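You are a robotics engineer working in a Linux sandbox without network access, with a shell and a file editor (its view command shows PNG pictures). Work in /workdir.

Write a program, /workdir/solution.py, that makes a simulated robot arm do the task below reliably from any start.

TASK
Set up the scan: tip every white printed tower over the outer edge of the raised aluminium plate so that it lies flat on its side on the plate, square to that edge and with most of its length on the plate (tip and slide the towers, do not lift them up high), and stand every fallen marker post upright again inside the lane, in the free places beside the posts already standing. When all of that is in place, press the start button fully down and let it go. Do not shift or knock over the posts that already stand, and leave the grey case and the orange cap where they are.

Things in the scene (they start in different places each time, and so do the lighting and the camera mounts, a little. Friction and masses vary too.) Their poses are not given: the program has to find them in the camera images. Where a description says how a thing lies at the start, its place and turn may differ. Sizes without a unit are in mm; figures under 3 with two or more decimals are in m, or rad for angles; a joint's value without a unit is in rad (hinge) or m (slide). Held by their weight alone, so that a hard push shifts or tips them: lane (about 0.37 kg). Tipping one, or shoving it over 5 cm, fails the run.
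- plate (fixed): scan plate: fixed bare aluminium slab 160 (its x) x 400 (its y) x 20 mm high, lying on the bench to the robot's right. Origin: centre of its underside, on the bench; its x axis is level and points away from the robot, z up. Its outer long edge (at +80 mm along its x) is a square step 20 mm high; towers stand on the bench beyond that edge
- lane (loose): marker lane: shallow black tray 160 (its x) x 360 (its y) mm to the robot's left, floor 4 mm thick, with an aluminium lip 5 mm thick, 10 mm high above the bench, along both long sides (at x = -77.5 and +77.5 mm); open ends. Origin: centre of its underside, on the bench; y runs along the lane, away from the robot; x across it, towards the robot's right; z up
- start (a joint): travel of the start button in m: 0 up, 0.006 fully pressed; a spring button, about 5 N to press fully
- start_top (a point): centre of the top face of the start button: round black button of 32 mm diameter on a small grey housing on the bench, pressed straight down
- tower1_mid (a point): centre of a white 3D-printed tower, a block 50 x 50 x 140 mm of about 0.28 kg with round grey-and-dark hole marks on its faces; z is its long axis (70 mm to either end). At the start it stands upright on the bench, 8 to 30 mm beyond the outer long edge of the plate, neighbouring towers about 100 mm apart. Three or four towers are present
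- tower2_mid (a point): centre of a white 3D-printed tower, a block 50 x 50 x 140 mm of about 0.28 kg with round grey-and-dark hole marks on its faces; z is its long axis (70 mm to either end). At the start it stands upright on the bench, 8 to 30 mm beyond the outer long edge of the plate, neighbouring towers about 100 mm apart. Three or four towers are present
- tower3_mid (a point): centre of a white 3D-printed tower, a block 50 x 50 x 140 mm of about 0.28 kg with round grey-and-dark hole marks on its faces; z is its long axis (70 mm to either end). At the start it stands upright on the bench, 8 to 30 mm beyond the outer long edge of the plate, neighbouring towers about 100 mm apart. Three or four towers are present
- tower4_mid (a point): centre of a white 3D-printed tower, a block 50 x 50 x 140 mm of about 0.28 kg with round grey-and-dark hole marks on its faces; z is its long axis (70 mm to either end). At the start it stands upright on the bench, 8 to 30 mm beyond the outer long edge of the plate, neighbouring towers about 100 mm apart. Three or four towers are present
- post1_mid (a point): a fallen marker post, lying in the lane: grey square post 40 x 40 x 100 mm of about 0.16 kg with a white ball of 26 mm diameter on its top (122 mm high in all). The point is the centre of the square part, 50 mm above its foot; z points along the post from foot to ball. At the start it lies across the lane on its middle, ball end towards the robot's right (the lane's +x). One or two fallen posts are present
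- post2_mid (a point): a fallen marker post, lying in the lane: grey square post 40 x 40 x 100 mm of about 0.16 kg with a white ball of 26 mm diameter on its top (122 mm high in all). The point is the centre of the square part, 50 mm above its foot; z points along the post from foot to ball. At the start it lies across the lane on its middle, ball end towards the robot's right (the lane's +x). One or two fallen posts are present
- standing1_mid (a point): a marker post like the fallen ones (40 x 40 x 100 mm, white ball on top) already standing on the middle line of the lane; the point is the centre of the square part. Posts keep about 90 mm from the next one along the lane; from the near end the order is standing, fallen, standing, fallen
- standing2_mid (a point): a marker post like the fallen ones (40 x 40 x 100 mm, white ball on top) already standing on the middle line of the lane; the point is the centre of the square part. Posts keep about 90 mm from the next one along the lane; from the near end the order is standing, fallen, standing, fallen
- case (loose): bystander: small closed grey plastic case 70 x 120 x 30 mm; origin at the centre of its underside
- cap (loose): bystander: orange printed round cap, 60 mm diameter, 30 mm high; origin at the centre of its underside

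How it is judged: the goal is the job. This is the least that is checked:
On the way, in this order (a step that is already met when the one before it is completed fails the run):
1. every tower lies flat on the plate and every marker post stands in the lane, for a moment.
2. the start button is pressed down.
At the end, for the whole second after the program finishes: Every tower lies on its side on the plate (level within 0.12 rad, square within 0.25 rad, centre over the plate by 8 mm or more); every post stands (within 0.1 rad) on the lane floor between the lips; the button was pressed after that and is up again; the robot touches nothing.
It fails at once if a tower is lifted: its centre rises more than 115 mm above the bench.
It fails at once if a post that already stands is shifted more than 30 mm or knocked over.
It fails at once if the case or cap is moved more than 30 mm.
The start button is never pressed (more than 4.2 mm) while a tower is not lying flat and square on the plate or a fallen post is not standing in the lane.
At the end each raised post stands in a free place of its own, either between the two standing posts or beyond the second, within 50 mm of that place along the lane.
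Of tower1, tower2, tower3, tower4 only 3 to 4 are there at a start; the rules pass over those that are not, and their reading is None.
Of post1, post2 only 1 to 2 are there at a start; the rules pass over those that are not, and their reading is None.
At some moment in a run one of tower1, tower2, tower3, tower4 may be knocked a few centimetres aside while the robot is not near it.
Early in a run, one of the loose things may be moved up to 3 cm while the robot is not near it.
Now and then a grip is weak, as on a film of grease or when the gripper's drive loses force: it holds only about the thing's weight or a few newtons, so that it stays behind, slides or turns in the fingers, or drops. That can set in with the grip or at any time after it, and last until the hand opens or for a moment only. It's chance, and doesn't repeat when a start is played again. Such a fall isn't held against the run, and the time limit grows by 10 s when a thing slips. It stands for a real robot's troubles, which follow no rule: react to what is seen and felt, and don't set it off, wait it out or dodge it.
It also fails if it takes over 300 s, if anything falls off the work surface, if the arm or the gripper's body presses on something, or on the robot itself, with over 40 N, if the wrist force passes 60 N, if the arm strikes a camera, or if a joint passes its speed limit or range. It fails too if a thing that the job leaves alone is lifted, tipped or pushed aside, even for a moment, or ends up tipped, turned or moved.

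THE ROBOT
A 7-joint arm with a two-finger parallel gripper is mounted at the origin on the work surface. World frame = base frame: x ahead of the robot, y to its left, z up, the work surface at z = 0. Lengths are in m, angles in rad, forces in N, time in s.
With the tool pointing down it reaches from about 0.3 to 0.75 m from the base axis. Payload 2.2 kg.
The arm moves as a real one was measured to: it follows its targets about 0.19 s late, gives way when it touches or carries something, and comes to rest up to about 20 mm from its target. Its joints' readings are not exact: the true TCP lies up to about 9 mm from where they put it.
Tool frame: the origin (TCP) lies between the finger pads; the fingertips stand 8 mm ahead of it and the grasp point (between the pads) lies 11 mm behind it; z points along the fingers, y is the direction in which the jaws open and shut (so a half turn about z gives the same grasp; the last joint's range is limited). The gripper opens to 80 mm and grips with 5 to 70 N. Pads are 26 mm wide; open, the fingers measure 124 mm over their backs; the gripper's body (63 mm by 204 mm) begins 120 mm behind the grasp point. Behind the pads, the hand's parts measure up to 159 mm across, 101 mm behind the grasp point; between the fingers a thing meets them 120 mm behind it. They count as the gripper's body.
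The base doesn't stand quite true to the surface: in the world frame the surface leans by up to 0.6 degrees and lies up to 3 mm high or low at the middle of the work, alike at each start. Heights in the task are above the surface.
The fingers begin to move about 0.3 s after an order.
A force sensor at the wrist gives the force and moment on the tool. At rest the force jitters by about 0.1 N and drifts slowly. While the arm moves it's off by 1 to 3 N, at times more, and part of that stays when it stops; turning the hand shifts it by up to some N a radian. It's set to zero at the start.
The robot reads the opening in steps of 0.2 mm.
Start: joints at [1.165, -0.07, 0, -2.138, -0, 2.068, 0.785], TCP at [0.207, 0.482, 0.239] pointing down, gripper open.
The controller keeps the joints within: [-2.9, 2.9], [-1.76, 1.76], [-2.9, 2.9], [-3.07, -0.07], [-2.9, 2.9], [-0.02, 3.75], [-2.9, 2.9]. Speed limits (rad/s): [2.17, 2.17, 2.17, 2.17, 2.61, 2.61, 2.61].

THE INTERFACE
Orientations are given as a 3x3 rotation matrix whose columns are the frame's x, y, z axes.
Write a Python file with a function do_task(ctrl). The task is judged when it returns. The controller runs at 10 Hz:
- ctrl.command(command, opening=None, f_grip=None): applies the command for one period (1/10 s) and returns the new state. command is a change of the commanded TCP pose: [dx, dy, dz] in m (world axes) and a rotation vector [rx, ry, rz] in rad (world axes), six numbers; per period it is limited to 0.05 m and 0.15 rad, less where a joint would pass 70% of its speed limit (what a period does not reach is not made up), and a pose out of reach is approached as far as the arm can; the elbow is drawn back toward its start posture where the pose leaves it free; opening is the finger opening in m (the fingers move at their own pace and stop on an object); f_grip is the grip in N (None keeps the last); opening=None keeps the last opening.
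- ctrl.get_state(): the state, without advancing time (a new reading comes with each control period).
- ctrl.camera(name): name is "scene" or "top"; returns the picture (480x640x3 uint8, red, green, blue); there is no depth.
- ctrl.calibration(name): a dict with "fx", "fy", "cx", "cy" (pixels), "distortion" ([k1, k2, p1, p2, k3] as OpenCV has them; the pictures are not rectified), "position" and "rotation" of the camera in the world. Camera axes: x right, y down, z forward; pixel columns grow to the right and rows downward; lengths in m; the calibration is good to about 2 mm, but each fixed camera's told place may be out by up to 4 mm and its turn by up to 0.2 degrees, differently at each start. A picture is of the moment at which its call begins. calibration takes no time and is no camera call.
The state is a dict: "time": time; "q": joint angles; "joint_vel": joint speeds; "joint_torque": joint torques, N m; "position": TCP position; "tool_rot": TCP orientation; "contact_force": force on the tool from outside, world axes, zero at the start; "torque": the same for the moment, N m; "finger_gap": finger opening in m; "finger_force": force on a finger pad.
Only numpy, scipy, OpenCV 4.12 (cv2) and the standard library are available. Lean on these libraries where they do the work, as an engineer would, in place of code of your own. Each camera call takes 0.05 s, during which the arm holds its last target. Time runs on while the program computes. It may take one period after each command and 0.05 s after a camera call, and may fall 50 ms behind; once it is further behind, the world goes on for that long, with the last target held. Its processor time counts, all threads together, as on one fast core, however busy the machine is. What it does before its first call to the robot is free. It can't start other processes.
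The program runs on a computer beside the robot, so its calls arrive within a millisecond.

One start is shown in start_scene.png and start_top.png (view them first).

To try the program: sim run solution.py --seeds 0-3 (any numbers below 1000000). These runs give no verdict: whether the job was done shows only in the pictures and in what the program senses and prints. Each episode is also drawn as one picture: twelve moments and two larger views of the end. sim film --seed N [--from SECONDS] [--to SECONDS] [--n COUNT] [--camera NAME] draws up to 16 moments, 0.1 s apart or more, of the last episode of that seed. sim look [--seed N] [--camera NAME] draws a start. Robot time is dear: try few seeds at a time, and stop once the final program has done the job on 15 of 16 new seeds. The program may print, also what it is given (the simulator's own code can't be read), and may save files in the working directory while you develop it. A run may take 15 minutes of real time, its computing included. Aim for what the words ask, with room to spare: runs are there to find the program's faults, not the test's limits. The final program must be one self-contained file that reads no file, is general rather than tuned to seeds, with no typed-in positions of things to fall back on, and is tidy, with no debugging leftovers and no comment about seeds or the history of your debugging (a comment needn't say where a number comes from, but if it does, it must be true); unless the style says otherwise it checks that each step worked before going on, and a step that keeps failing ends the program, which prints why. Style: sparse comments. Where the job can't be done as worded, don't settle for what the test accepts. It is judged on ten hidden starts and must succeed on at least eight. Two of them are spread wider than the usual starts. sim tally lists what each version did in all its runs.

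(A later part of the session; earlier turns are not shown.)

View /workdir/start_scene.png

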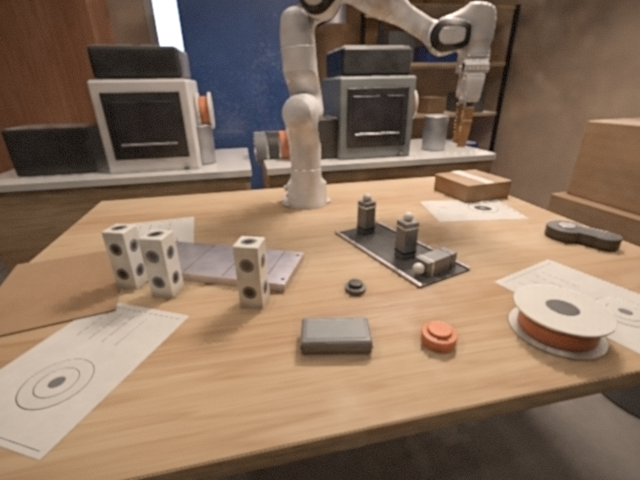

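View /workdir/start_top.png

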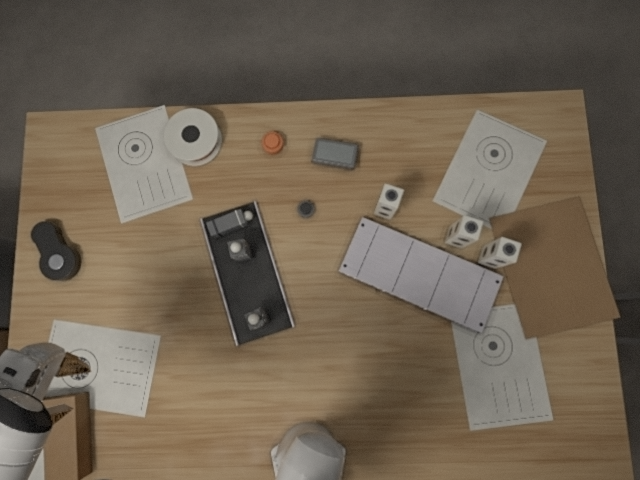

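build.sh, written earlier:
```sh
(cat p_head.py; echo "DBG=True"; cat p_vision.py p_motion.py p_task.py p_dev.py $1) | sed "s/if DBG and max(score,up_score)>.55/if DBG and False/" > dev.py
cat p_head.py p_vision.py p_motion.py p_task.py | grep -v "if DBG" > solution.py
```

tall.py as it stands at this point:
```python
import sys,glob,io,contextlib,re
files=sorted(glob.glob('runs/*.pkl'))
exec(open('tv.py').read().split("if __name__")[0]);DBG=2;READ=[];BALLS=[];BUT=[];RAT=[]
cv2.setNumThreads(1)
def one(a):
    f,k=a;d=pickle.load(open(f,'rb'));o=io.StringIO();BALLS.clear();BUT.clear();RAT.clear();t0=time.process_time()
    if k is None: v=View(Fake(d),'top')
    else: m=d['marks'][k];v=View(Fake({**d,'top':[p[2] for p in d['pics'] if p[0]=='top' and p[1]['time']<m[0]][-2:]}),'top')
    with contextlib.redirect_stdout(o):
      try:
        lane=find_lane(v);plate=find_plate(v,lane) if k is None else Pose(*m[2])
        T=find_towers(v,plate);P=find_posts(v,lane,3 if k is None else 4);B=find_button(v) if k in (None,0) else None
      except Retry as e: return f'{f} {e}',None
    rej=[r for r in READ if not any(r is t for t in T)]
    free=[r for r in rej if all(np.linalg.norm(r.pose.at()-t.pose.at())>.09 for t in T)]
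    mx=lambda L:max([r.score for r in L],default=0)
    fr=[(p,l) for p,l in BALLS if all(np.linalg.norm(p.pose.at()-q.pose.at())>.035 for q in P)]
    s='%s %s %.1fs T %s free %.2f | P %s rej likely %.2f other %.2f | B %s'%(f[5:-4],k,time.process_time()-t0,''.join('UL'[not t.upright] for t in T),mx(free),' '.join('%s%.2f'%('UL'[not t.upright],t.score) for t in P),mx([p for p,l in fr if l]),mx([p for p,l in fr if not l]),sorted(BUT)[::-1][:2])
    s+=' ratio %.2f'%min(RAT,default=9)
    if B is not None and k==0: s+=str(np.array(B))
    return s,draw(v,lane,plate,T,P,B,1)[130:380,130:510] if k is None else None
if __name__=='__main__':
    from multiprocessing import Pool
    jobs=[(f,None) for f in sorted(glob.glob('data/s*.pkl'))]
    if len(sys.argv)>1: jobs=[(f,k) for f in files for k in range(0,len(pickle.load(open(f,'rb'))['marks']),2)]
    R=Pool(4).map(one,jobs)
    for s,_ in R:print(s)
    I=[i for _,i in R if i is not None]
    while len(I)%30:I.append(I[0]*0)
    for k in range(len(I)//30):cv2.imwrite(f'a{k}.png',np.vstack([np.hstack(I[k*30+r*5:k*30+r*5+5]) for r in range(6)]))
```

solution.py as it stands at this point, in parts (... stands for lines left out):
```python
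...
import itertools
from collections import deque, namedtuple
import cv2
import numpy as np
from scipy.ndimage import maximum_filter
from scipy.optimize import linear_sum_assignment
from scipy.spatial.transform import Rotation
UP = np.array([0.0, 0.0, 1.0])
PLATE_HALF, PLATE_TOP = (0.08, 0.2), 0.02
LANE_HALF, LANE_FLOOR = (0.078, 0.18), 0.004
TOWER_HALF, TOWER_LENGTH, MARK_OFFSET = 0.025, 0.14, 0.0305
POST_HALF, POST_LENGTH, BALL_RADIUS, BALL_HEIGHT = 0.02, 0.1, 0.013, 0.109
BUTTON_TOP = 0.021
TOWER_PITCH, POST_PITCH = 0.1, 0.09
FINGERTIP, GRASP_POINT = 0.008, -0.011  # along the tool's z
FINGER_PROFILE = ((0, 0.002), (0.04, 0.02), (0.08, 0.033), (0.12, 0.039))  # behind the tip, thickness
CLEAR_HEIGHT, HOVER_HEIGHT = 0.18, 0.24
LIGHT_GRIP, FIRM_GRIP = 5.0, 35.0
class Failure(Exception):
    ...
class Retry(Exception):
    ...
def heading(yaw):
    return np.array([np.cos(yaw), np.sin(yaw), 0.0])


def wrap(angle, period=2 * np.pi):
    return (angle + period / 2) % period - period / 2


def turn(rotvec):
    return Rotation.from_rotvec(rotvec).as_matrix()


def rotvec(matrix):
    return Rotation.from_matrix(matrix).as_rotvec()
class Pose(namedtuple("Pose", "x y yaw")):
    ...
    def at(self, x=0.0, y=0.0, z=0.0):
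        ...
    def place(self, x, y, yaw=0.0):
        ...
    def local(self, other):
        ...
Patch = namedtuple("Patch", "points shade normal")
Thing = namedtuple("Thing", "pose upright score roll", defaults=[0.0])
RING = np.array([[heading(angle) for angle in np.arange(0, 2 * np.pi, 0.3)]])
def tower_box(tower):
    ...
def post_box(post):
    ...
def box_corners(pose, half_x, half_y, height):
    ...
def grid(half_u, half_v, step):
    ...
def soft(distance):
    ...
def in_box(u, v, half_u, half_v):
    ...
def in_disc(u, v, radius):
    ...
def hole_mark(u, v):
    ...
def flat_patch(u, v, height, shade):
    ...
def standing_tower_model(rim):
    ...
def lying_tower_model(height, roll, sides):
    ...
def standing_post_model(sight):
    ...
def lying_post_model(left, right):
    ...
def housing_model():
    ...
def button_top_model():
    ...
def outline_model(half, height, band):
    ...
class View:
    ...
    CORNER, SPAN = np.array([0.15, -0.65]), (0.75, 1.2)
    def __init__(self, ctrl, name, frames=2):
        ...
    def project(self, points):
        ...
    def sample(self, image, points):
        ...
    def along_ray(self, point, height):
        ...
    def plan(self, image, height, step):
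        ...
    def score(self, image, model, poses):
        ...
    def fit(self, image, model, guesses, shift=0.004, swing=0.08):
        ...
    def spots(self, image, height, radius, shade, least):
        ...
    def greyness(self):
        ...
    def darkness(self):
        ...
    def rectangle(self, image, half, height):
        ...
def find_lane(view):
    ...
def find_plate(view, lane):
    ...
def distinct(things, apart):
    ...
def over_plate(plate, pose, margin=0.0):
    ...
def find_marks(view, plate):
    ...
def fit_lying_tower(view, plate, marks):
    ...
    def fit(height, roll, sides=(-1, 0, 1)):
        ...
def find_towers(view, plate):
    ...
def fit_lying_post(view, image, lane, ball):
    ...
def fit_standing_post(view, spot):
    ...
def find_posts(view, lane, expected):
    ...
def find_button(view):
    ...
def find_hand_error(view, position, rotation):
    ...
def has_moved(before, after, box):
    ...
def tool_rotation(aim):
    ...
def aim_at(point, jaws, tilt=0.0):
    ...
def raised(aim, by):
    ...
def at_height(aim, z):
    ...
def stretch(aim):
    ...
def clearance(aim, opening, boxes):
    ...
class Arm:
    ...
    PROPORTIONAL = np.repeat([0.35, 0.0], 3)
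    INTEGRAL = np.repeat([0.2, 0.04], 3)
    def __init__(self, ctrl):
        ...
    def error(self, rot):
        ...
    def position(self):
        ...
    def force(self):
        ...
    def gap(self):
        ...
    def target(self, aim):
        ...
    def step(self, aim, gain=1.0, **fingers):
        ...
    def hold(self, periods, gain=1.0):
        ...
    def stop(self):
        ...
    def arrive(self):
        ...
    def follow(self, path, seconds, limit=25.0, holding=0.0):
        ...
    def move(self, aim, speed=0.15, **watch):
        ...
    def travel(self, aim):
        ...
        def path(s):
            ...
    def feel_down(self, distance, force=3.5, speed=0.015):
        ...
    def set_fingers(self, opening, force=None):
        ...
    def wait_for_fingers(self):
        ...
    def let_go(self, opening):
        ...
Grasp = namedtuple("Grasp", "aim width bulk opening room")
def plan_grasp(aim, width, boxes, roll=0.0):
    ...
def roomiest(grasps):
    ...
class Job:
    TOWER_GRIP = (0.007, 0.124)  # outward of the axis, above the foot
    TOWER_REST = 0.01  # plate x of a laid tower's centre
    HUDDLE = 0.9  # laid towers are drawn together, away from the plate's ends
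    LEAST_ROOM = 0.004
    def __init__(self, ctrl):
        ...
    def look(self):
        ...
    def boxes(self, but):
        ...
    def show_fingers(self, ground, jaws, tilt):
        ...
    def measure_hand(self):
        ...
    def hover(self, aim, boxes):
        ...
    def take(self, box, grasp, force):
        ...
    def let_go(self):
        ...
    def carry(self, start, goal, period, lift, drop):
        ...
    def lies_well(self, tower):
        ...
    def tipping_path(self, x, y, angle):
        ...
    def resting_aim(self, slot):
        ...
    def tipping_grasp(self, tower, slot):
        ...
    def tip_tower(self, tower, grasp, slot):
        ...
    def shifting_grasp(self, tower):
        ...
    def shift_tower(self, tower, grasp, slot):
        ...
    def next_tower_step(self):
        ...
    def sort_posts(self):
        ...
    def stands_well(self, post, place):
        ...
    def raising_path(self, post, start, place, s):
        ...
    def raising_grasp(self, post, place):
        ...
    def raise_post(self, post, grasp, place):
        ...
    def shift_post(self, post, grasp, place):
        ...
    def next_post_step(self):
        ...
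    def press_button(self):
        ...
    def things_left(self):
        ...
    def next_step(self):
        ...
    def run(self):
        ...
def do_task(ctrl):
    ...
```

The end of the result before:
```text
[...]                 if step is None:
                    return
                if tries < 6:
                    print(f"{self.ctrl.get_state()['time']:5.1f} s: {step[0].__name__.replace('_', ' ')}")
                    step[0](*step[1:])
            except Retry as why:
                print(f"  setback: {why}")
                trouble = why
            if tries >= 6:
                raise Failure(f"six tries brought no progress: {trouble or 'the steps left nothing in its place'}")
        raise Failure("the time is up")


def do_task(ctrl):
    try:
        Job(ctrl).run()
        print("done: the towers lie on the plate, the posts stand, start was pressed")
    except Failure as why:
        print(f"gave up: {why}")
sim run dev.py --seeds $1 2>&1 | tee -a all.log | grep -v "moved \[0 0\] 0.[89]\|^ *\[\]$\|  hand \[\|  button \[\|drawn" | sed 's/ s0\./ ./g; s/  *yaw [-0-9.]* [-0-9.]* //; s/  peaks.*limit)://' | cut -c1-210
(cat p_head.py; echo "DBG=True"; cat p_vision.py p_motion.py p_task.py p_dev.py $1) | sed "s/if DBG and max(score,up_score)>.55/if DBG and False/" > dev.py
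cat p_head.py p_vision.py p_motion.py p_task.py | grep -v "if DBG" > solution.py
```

```bash
cd /workdir && sed -i 's/^def turn(rotvec):/def turn(vector):/; s/return Rotation.from_rotvec(rotvec).as_matrix()/return Rotation.from_rotvec(vector).as_matrix()/' p_head.py && sh build.sh && awk 'length>120{print FILENAME": "FNR": "length}' solution.py; python3 -m pyflakes solution.py 2>&1 | head; python3 - <<'E'
import re,ast,collections
s=open('solution.py').read()
t=ast.parse(s)
names=collections.Counter(re.findall(r'[A-Za-z_]\w*',s))
print([n for n,c in names.items() if c==1 and any((isinstance(x,ast.Name) and x.id==n) or (isinstance(x,(ast.FunctionDef,ast.ClassDef)) and x.name==n) or (isinstance(x,ast.arg) and x.arg==n) for x in ast.walk(t))])
E
time sim run solution.py --seeds 18-21
```

```text
['float', 'filter', 'do_task']
seed 18: ran (123.57 s, 6.97 s of it while the program computed)
  peaks (forces smoothed over 0.04 s; joint_speed as a share of its limit): {'wrist_N': 14.06, 'joint_speed': 0.71}
  printed:
      2.0 s: measure hand
     17.0 s: tip tower
     35.8 s: shift tower
     52.4 s: tip tower
     71.5 s: tip tower
     91.5 s: raise post
    109.9 s: press button
    done: the towers lie on the plate, the posts stand, start was pressed
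seed 19: ran (156.65 s, 10.35 s of it while the program computed)
  peaks (forces smoothed over 0.04 s; joint_speed as a share of its limit): {'wrist_N': 14.42, 'joint_speed': 0.77}
  printed:
      2.2 s: measure hand
     17.6 s: tip tower
     37.6 s: shift tower
     53.2 s: tip tower
     71.9 s: tip tower
     90.7 s: raise post
    109.4 s: raise post
      setback: the grip was lost
    124.3 s: raise post
    143.0 s: press button
    done: the towers lie on the plate, the posts stand, start was pressed
seed 20: ran (108.91 s, 6.91 s of it while the program computed)
  peaks (forces smoothed over 0.04 s; joint_speed as a share of its limit): {'wrist_N': 14.02, 'joint_speed': 0.71}
  printed:
      2.0 s: measure hand
     17.6 s: tip tower
     36.9 s: tip tower
     56.5 s: tip tower
     76.8 s: raise post
     95.6 s: press button
    done: the towers lie on the plate, the posts stand, start was pressed
seed 21: ran (143.22 s, 8.82 s of it while the program computed)
  peaks (forces smoothed over 0.04 s; joint_speed as a share of its limit): {'wrist_N': 14.48, 'joint_speed': 0.71}
  printed:
      1.9 s: measure hand
     17.2 s: tip tower
     36.0 s: tip tower
     55.0 s: tip tower
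     74.2 s: shift tower
     91.6 s: tip tower
    111.2 s: raise post
    129.6 s: press button
    done: the towers lie on the plate, the posts stand, start was pressed
seed 18 drawn, picture: /workdir/pics/film_79_18.png
seed 19 drawn, picture: /workdir/pics/film_79_19.png
seed 20 drawn, picture: /workdir/pics/film_79_20.png
seed 21 drawn, picture: /workdir/pics/film_79_21.png
4 run

real	2m18.349s
user	0m0.035s
sys	0m0.004s
```

View /workdir/pics/film_79_18.png

View /workdir/pics/film_79_19.png

View /workdir/pics/film_79_20.png

View /workdir/pics/film_79_21.png

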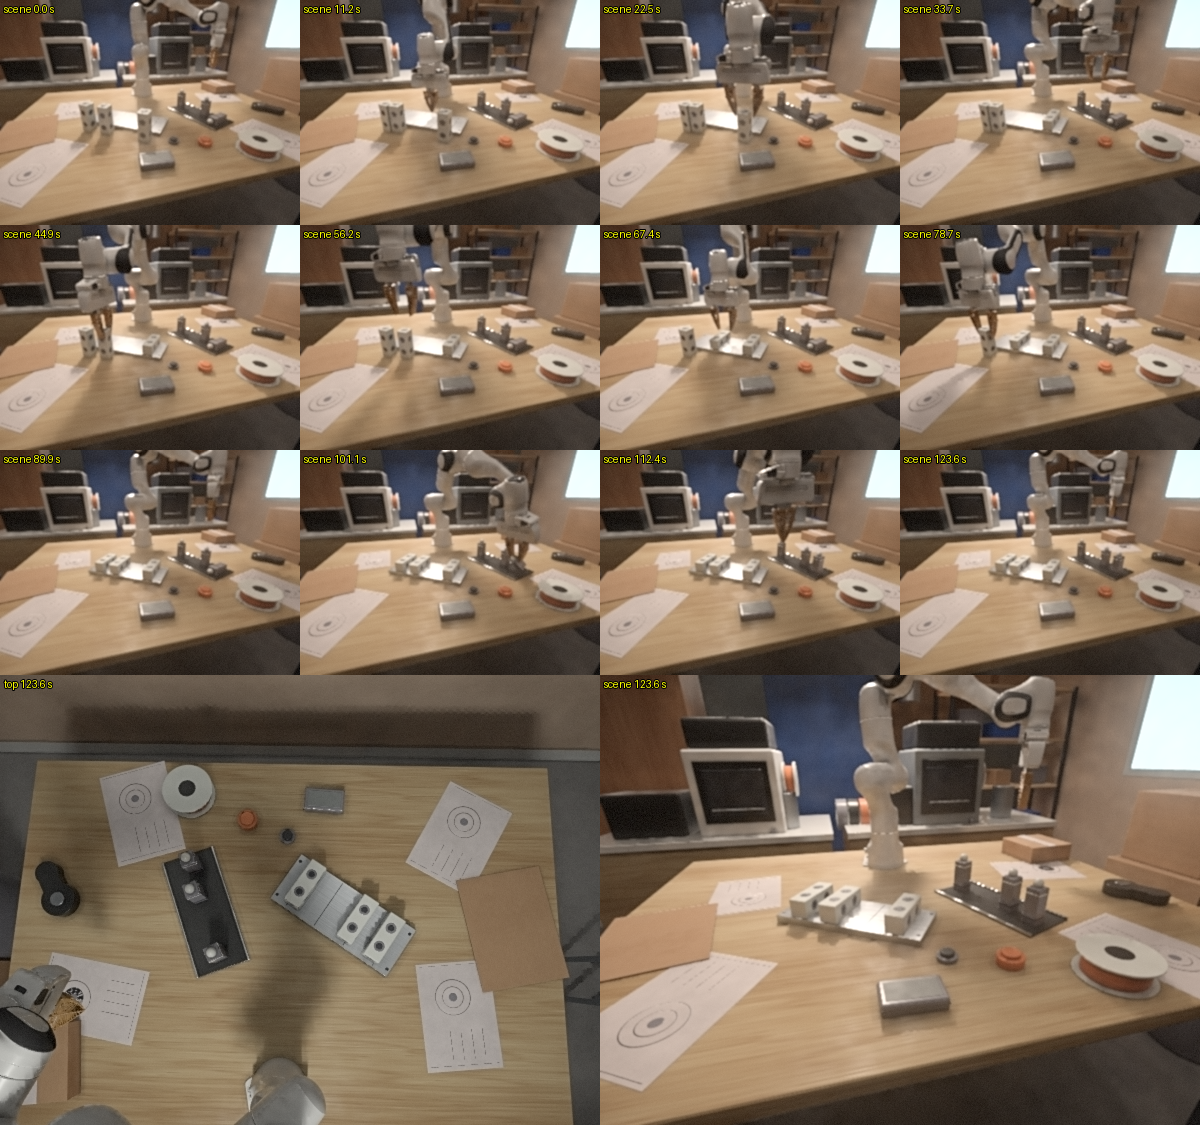

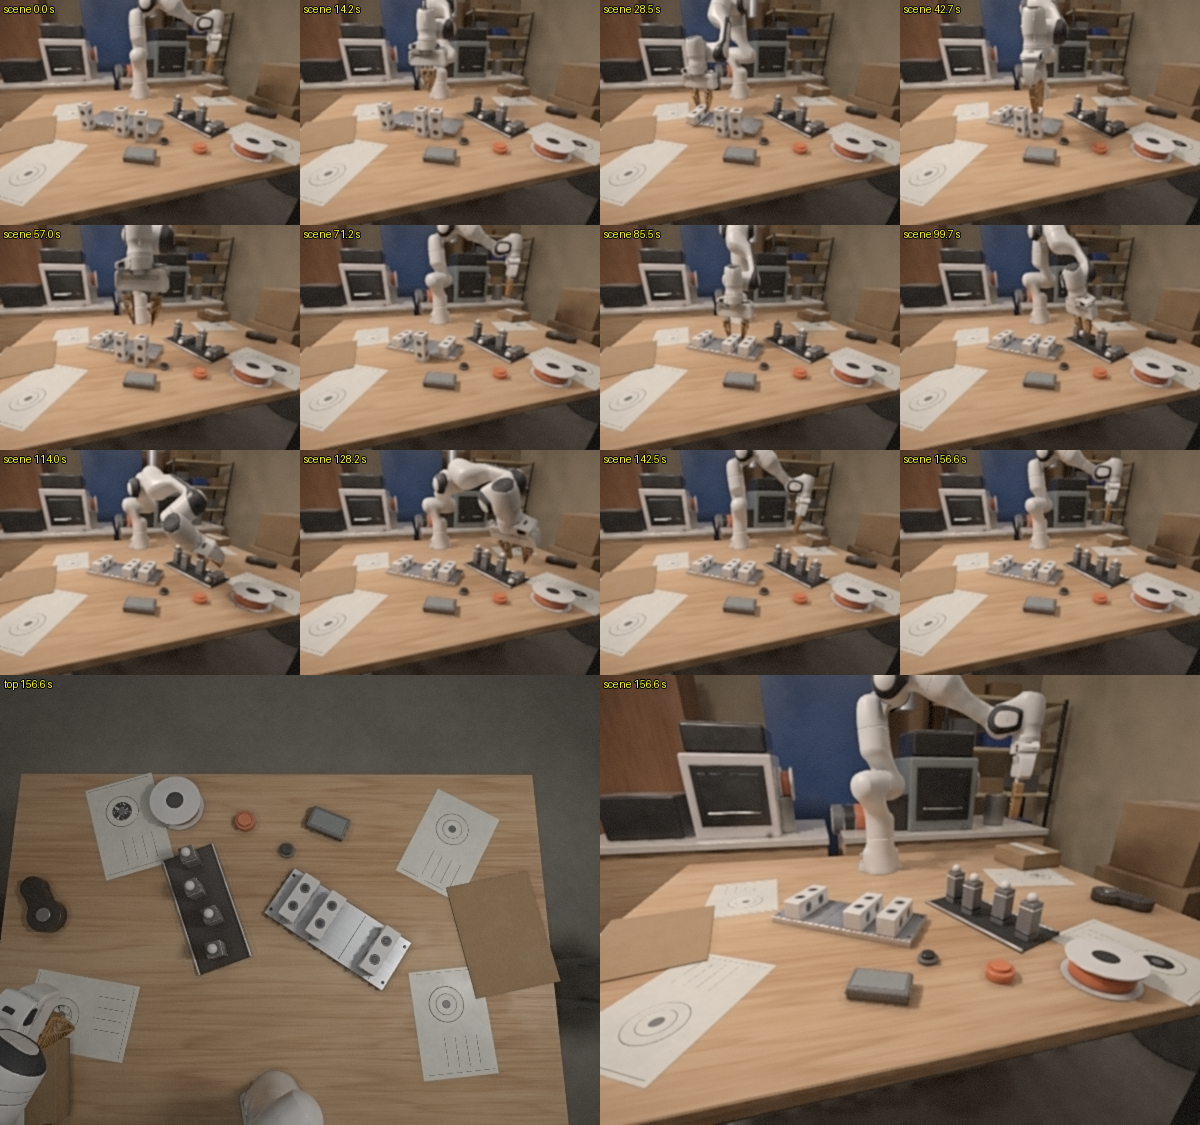

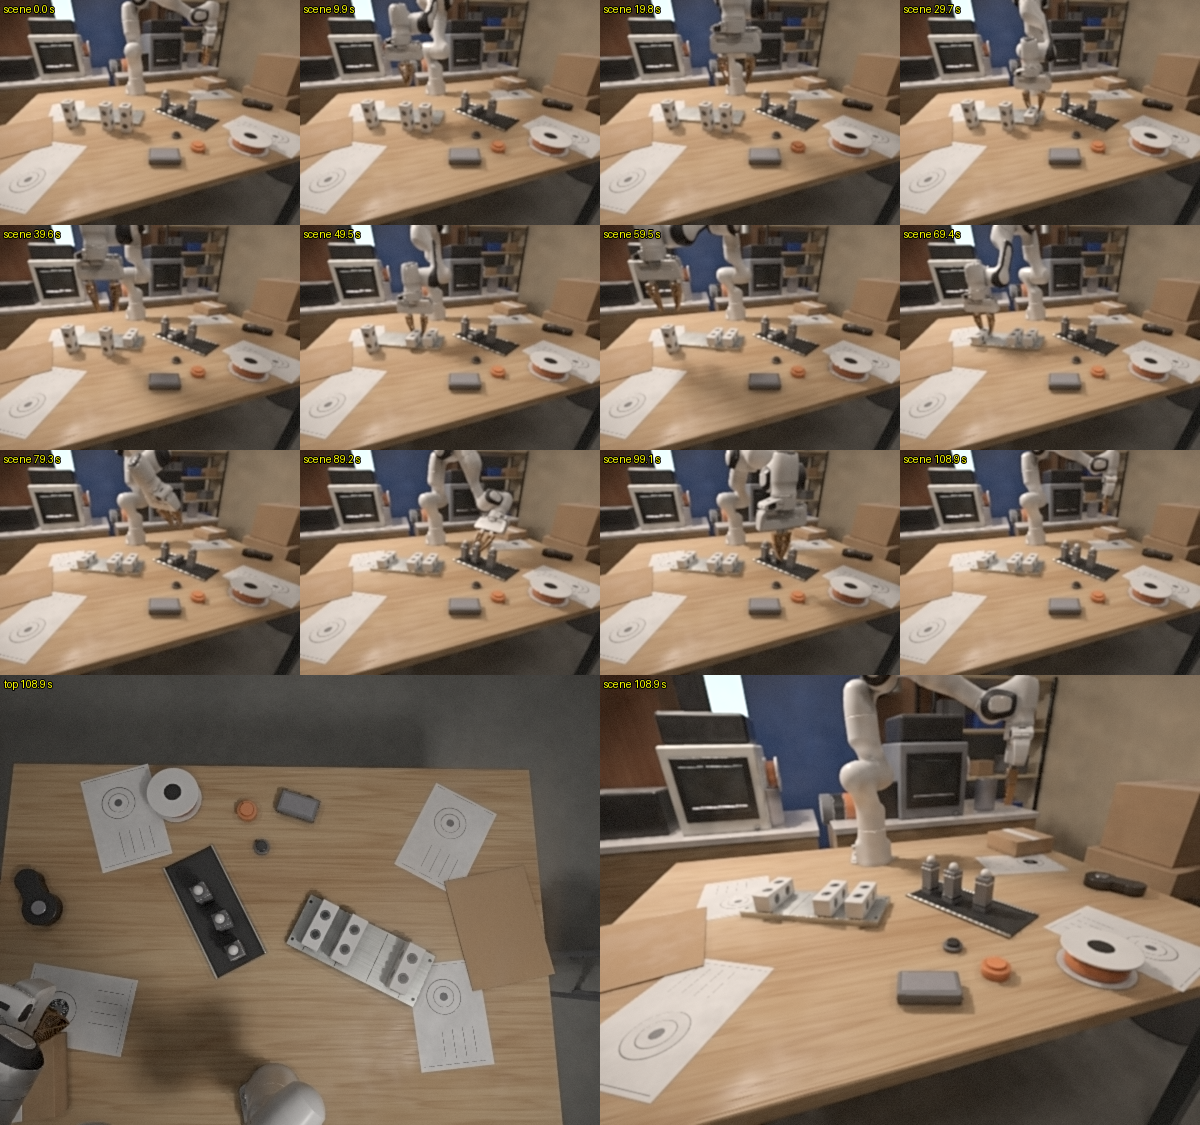

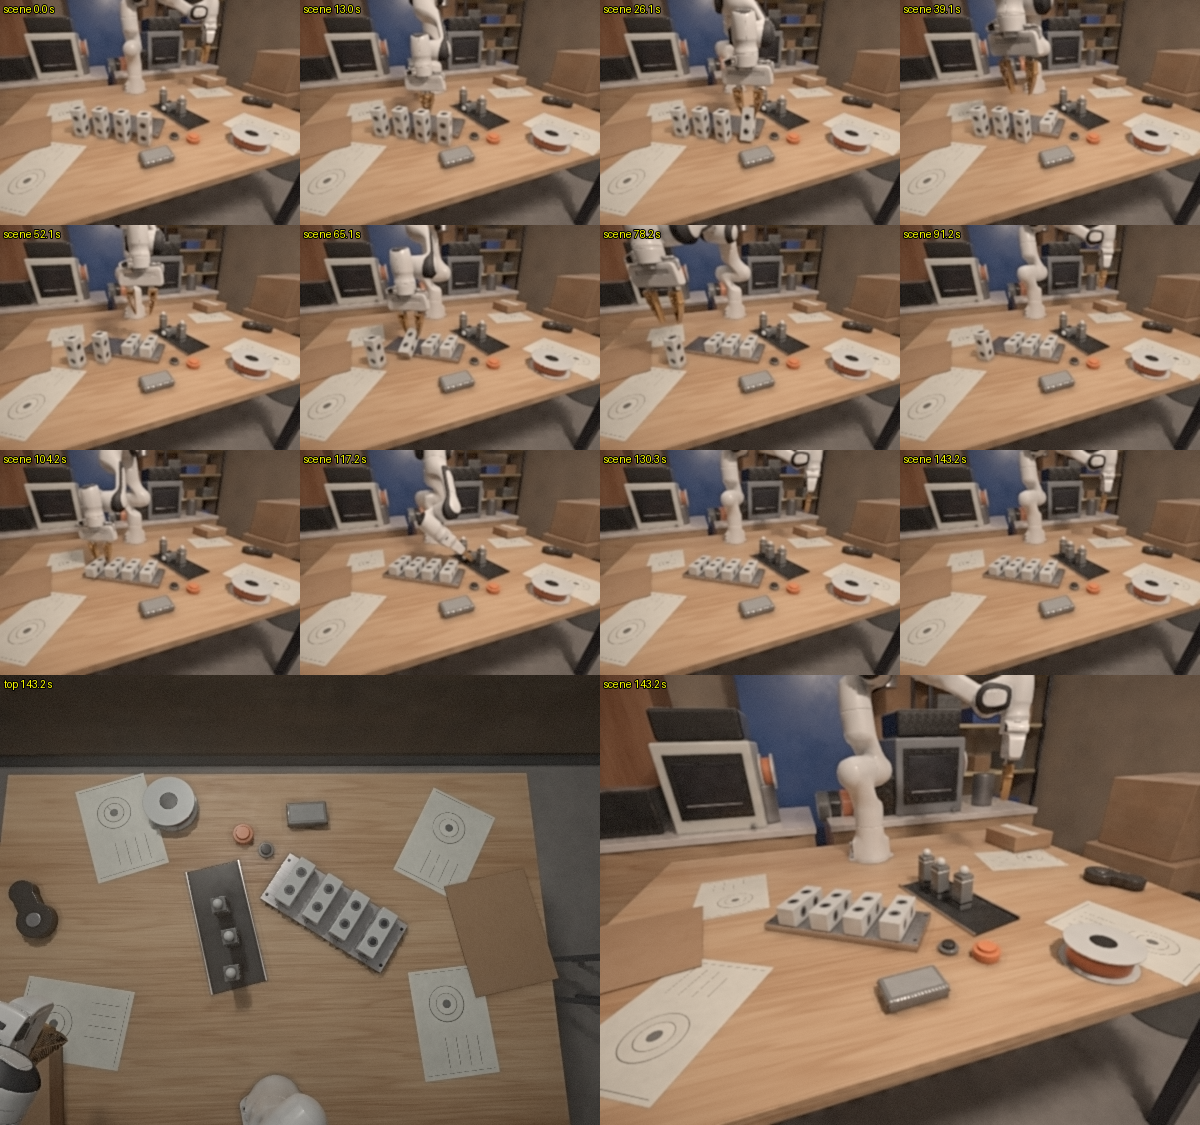

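```bash
cd /workdir && sim run solution.py --seeds 22-25 | grep -v drawn; sim tally | tail -12; ls -t pics | head -4
```

```text
seed 22: ran (126.07 s, 7.77 s of it while the program computed)
  peaks (forces smoothed over 0.04 s; joint_speed as a share of its limit): {'wrist_N': 14.16, 'joint_speed': 0.71}
  printed:
      2.0 s: measure hand
     17.2 s: tip tower
     36.0 s: tip tower
     55.0 s: tip tower
     74.3 s: tip tower
     94.3 s: raise post
    112.8 s: press button
    done: the towers lie on the plate, the posts stand, start was pressed
seed 23: ran (164.67 s, 11.07 s of it while the program computed)
  peaks (forces smoothed over 0.04 s; joint_speed as a share of its limit): {'wrist_N': 29.54, 'joint_speed': 0.77}
  printed:
      2.0 s: measure hand
     17.5 s: tip tower
     37.0 s: tip tower
      setback: the hand ran into something
     54.2 s: tip tower
     74.2 s: tip tower
     94.5 s: shift tower
    111.8 s: shift tower
    132.3 s: raise post
    150.5 s: press button
    done: the towers lie on the plate, the posts stand, start was pressed
seed 24: ran (162.0 s, 8.8 s of it while the program computed)
  peaks (forces smoothed over 0.04 s; joint_speed as a share of its limit): {'wrist_N': 13.37, 'joint_speed': 0.71}
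  printed:
      1.6 s: measure hand
     16.9 s: tip tower
     35.6 s: tip tower
     54.6 s: shift tower
     71.5 s: tip tower
     91.0 s: tip tower
    111.3 s: raise post
    129.9 s: raise post
    148.5 s: press button
    done: the towers lie on the plate, the posts stand, start was pressed
seed 25: ran (106.55 s, 6.35 s of it while the program computed)
  peaks (forces smoothed over 0.04 s; joint_speed as a share of its limit): {'wrist_N': 14.1, 'joint_speed': 0.72}
  printed:
      1.5 s: measure hand
     16.8 s: tip tower
     35.9 s: tip tower
     54.9 s: tip tower
     74.8 s: raise post
     93.1 s: press button
    done: the towers lie on the plate, the posts stand, start was pressed
4 run
version 4, dev.py: 1 runs, on seeds 1; peak wrist force 8 N, highest fall 0 mm, largest shift of a thing to be left alone 5 mm
version 5, dev.py: 1 runs, on seeds 1; peak wrist force 9 N, highest fall 0 mm, largest shift of a thing to be left alone 0 mm
version 6, dev.py: 1 runs, on seeds 1; peak wrist force 2 N, highest fall 1 mm, largest shift of a thing to be left alone 0 mm
version 7, dev.py: 2 runs, on seeds 2-3; peak wrist force 14 N, highest fall 2 mm, largest shift of a thing to be left alone 0 mm
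version 8, dev.py: 2 runs, on seeds 1,9; peak wrist force 14 N, highest fall 0 mm, largest shift of a thing to be left alone 0 mm
version 9, dev.py: 1 runs, on seeds 5; peak wrist force 14 N, highest fall 4 mm, largest shift of a thing to be left alone 0 mm
version 10, dev.py: 1 runs, on seeds 6; peak wrist force 0 N, highest fall 0 mm, largest shift of a thing to be left alone 0 mm
version 11, dev.py: 1 runs, on seeds 6; peak wrist force 8 N, highest fall 0 mm, largest shift of a thing to be left alone 0 mm
version 12, dev.py: 1 runs, on seeds 6; peak wrist force 7 N, highest fall 1 mm, largest shift of a thing to be left alone 0 mm
version 13, dev.py: 4 runs, on seeds 6,12-14; peak wrist force 15 N, highest fall 0 mm, largest shift of a thing to be left alone 0 mm
version 14, dev.py: 4 runs, on seeds 12,15-17; peak wrist force 14 N, highest fall 0 mm, largest shift of a thing to be left alone 0 mm
version 15, solution.py as it stands: 8 runs, on seeds 18-25; peak wrist force 30 N, highest fall 37 mm, largest shift of a thing to be left alone 0 mm
film_83_25.png
film_83_24.png
film_83_23.png
film_83_22.png
```

View /workdir/pics/film_83_23.png

```bash
cd /workdir && sim film --seed 23 --from 43 --to 52 --n 16 --camera scene
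```

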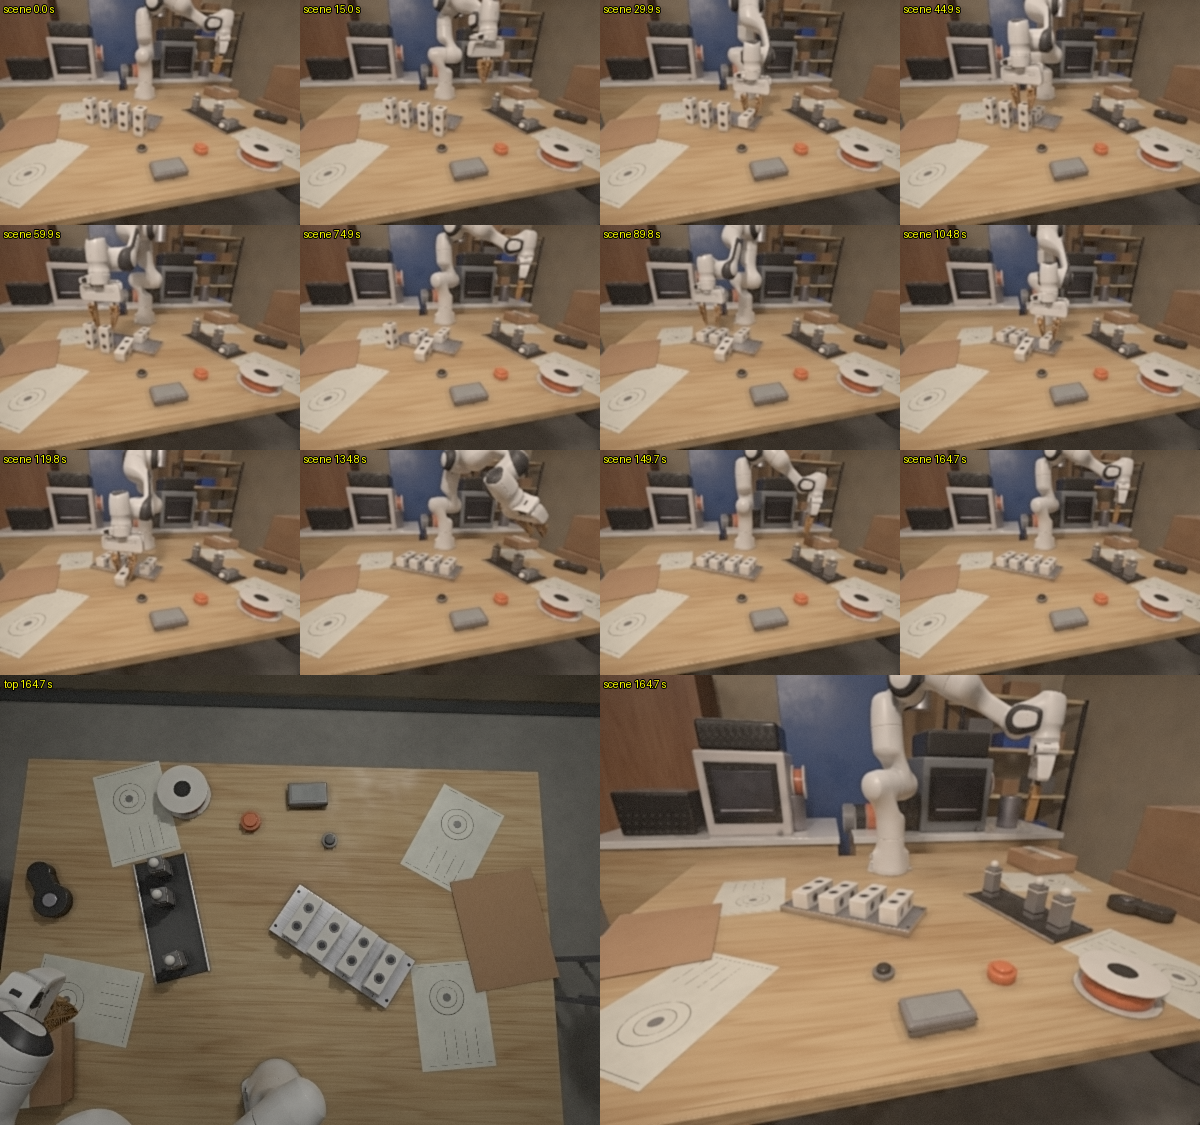

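```text
picture: /workdir/pics/part_1_23.png
```

View /workdir/pics/part_1_23.png

```bash
cd /workdir && sim film --seed 23 --from 34 --to 43 --n 16 --camera scene; cat p_dev.py; ls runs | tail -20; grep -n "has_moved" *.py | grep -v "^dev\|^solution"
```

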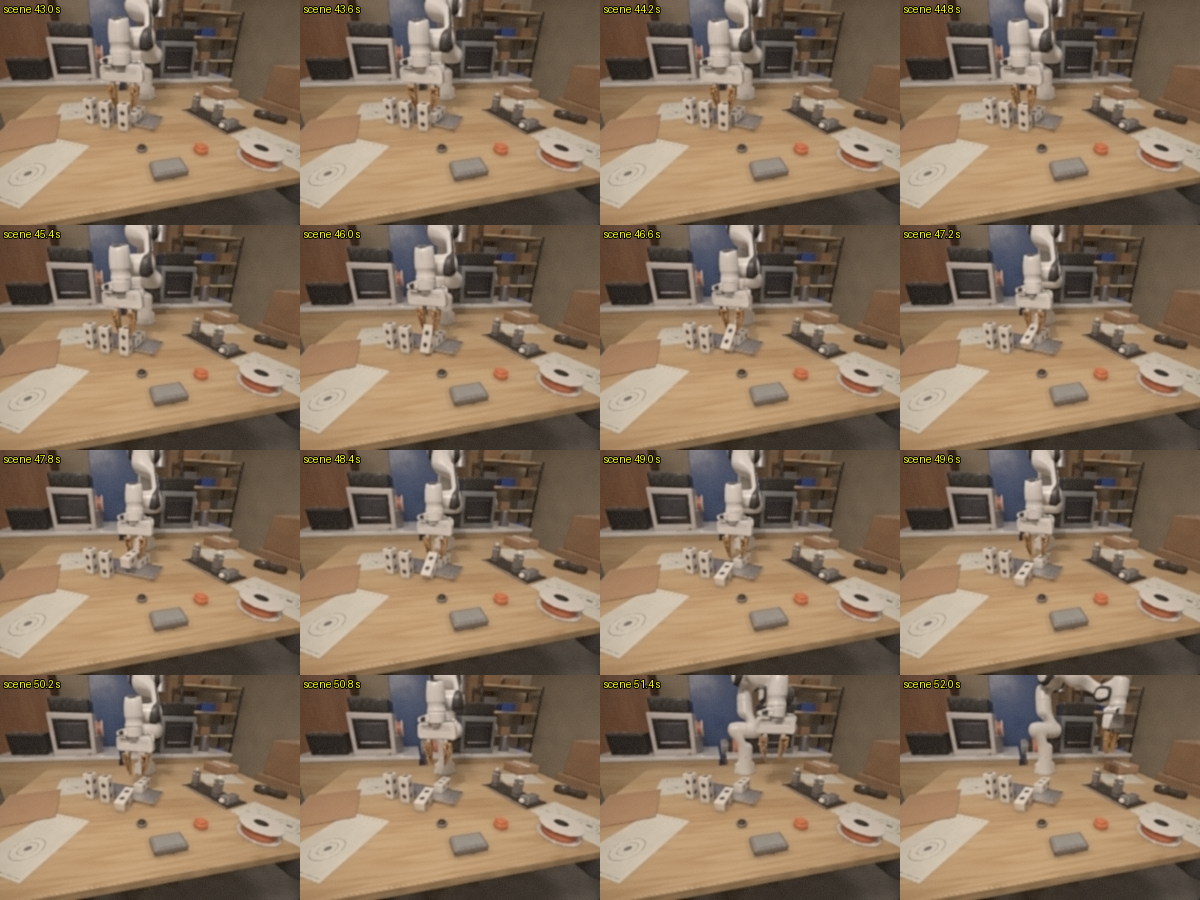

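```text
picture: /workdir/pics/part_2_23.png

import pickle, os, traceback
np.set_printoptions(precision=4, suppress=True, linewidth=200)
def dbg_look(j):
    print('  yaw %.2f %.2f' % (wrap(j.plate.yaw), wrap(j.lane.yaw)), ' T', ' '.join('%s(%.0f %.0f %.2f s%.2f)' % ('U' if t.upright else 'L' + ('r%.2f' % t.roll if t.roll else ''), *(np.array(j.plate.local(t.pose))[:2] * 1000), wrap(j.plate.local(t.pose).yaw, np.pi / 2 if t.upright else np.pi), t.score) for t in j.towers),
          ' P', ' '.join('%s(%.0f %.0f %.2f s%.2f)' % ('U' if t.upright else 'L', *(np.array(j.lane.local(t.pose))[:2] * 1000), j.lane.local(t.pose).yaw, t.score) for t in j.posts))
    REC.marks.append((j.ctrl.get_state()['time'], tuple(j.lane), tuple(j.plate)))
class Rec:
    def __init__(s, c): s.c = c; s.log = []; s.pics = []; s.marks = []; s.job = None
    def command(s, cmd, **k):
        st = s.c.command(cmd, **k); s.log.append((st, np.array(s.job.arm.aim) if s.job else None, s.job.arm.error(st['tool_rot']) if s.job else None)); return st
    def get_state(s): return s.c.get_state()
    def calibration(s, n): return s.c.calibration(n)
    def camera(s, n):
        im = s.c.camera(n); s.pics.append((n, s.c.get_state(), im)); return im
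_init = Job.__init__
def _new(self, c): _init(self, c); c.job = self
Job.__init__ = _new
_do = do_task
def do_task(ctrl):
    global REC
    REC = Rec(ctrl)
    try: _do(REC)
    except Exception: print(traceback.format_exc())
    finally:
        c = ctrl.calibration('top')
        pickle.dump(dict(log=REC.log, pics=REC.pics, marks=REC.marks, top_cal=c, scene_cal=ctrl.calibration('scene')), open('runs/%d.pkl' % (abs(c['position'][0]) * 1e6), 'wb'))
        print('saved', int(abs(c['position'][0]) * 1e6))
306891.pkl
312178.pkl
314957.pkl
315794.pkl
316571.pkl
318230.pkl
326484.pkl
329835.pkl
337296.pkl
340175.pkl
343846.pkl
345001.pkl
p_task.py:86:        if any(has_moved(self.side, now, box) for box in boxes):
p_vision.py:371:def has_moved(before, after, box):
```

View /workdir/pics/part_2_23.png

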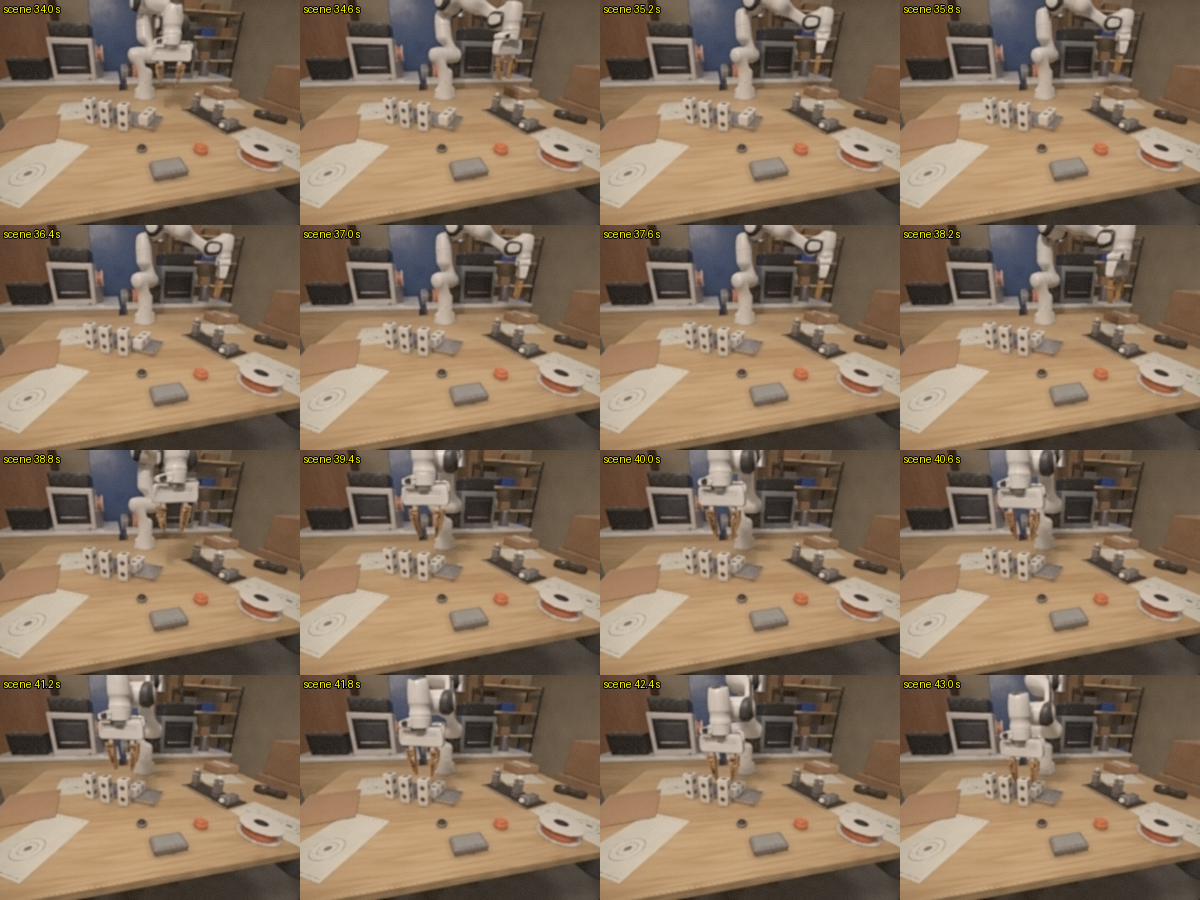

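```bash
cd /workdir && cat t4.py | head -40; cat > tm.py <<'E'
import pickle,glob,sys,numpy as np
exec(open('solution.py').read())
class C:
    def __init__(s,d,im): s.d=d; s.im=im
    def calibration(s,n): return s.d[n+'_cal']
    def camera(s,n): return s.im
out=[]
for f in sorted(glob.glob('runs/*.pkl')):
    d=pickle.load(open(f,'rb')); P=d['pics']
    seq=[];plate=None
    i=0
    while i<len(P):
        n,st,im=P[i]
        if n=='top' and i+2<len(P) and P[i+1][0]=='top' and P[i+2][0]=='scene':
            v=View(C(d,im),'top',1)
            try:
                lane=find_lane(v); plate=plate or find_plate(v,lane)
                seq.append(('look',st['time'],P[i+2][2],find_towers(v,plate)))
            except Retry: pass
            i+=3; continue
        if n=='scene': seq.append(('hover',st['time'],im,None))
        i+=1
    out.append((f,d['scene_cal'],plate,seq))
    print(f,len(seq))
pickle.dump([(f,c,tuple(p) if p else None,[(k,t,im,None if T is None else [(tuple(x.pose),x.upright,x.score,x.roll) for x in T]) for k,t,im,T in s]) for f,c,p,s in out],open('tm.pkl','wb'))
E
OMP_NUM_THREADS=1 python3 tm.py
```

```text
import sys;r=sys.argv[1];k=int(sys.argv[2])
exec(open('tv.py').read().split("if __name__")[0]);DBG=2
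d=pickle.load(open(f'runs/{r}.pkl','rb'));m=d['marks'][k];plate=Pose(*m[2])
v=View(Fake({**d,'top':[p[2] for p in d['pics'] if p[0]=='top' and p[1]['time']<m[0]][-2:]}),'top')
print([np.array(plate.local(Pose(*v.along_ray(k,.07))))[:2] for k in find_marks(v,plate)])
find_towers(v,plate)
runs/306891.pkl 15
runs/312178.pkl 18
runs/314957.pkl 19
runs/315794.pkl 28
runs/316571.pkl 18
runs/318230.pkl 16
runs/326484.pkl 20
runs/329835.pkl 18
runs/337296.pkl 12
runs/340175.pkl 16
runs/343846.pkl 18
runs/345001.pkl 16
```

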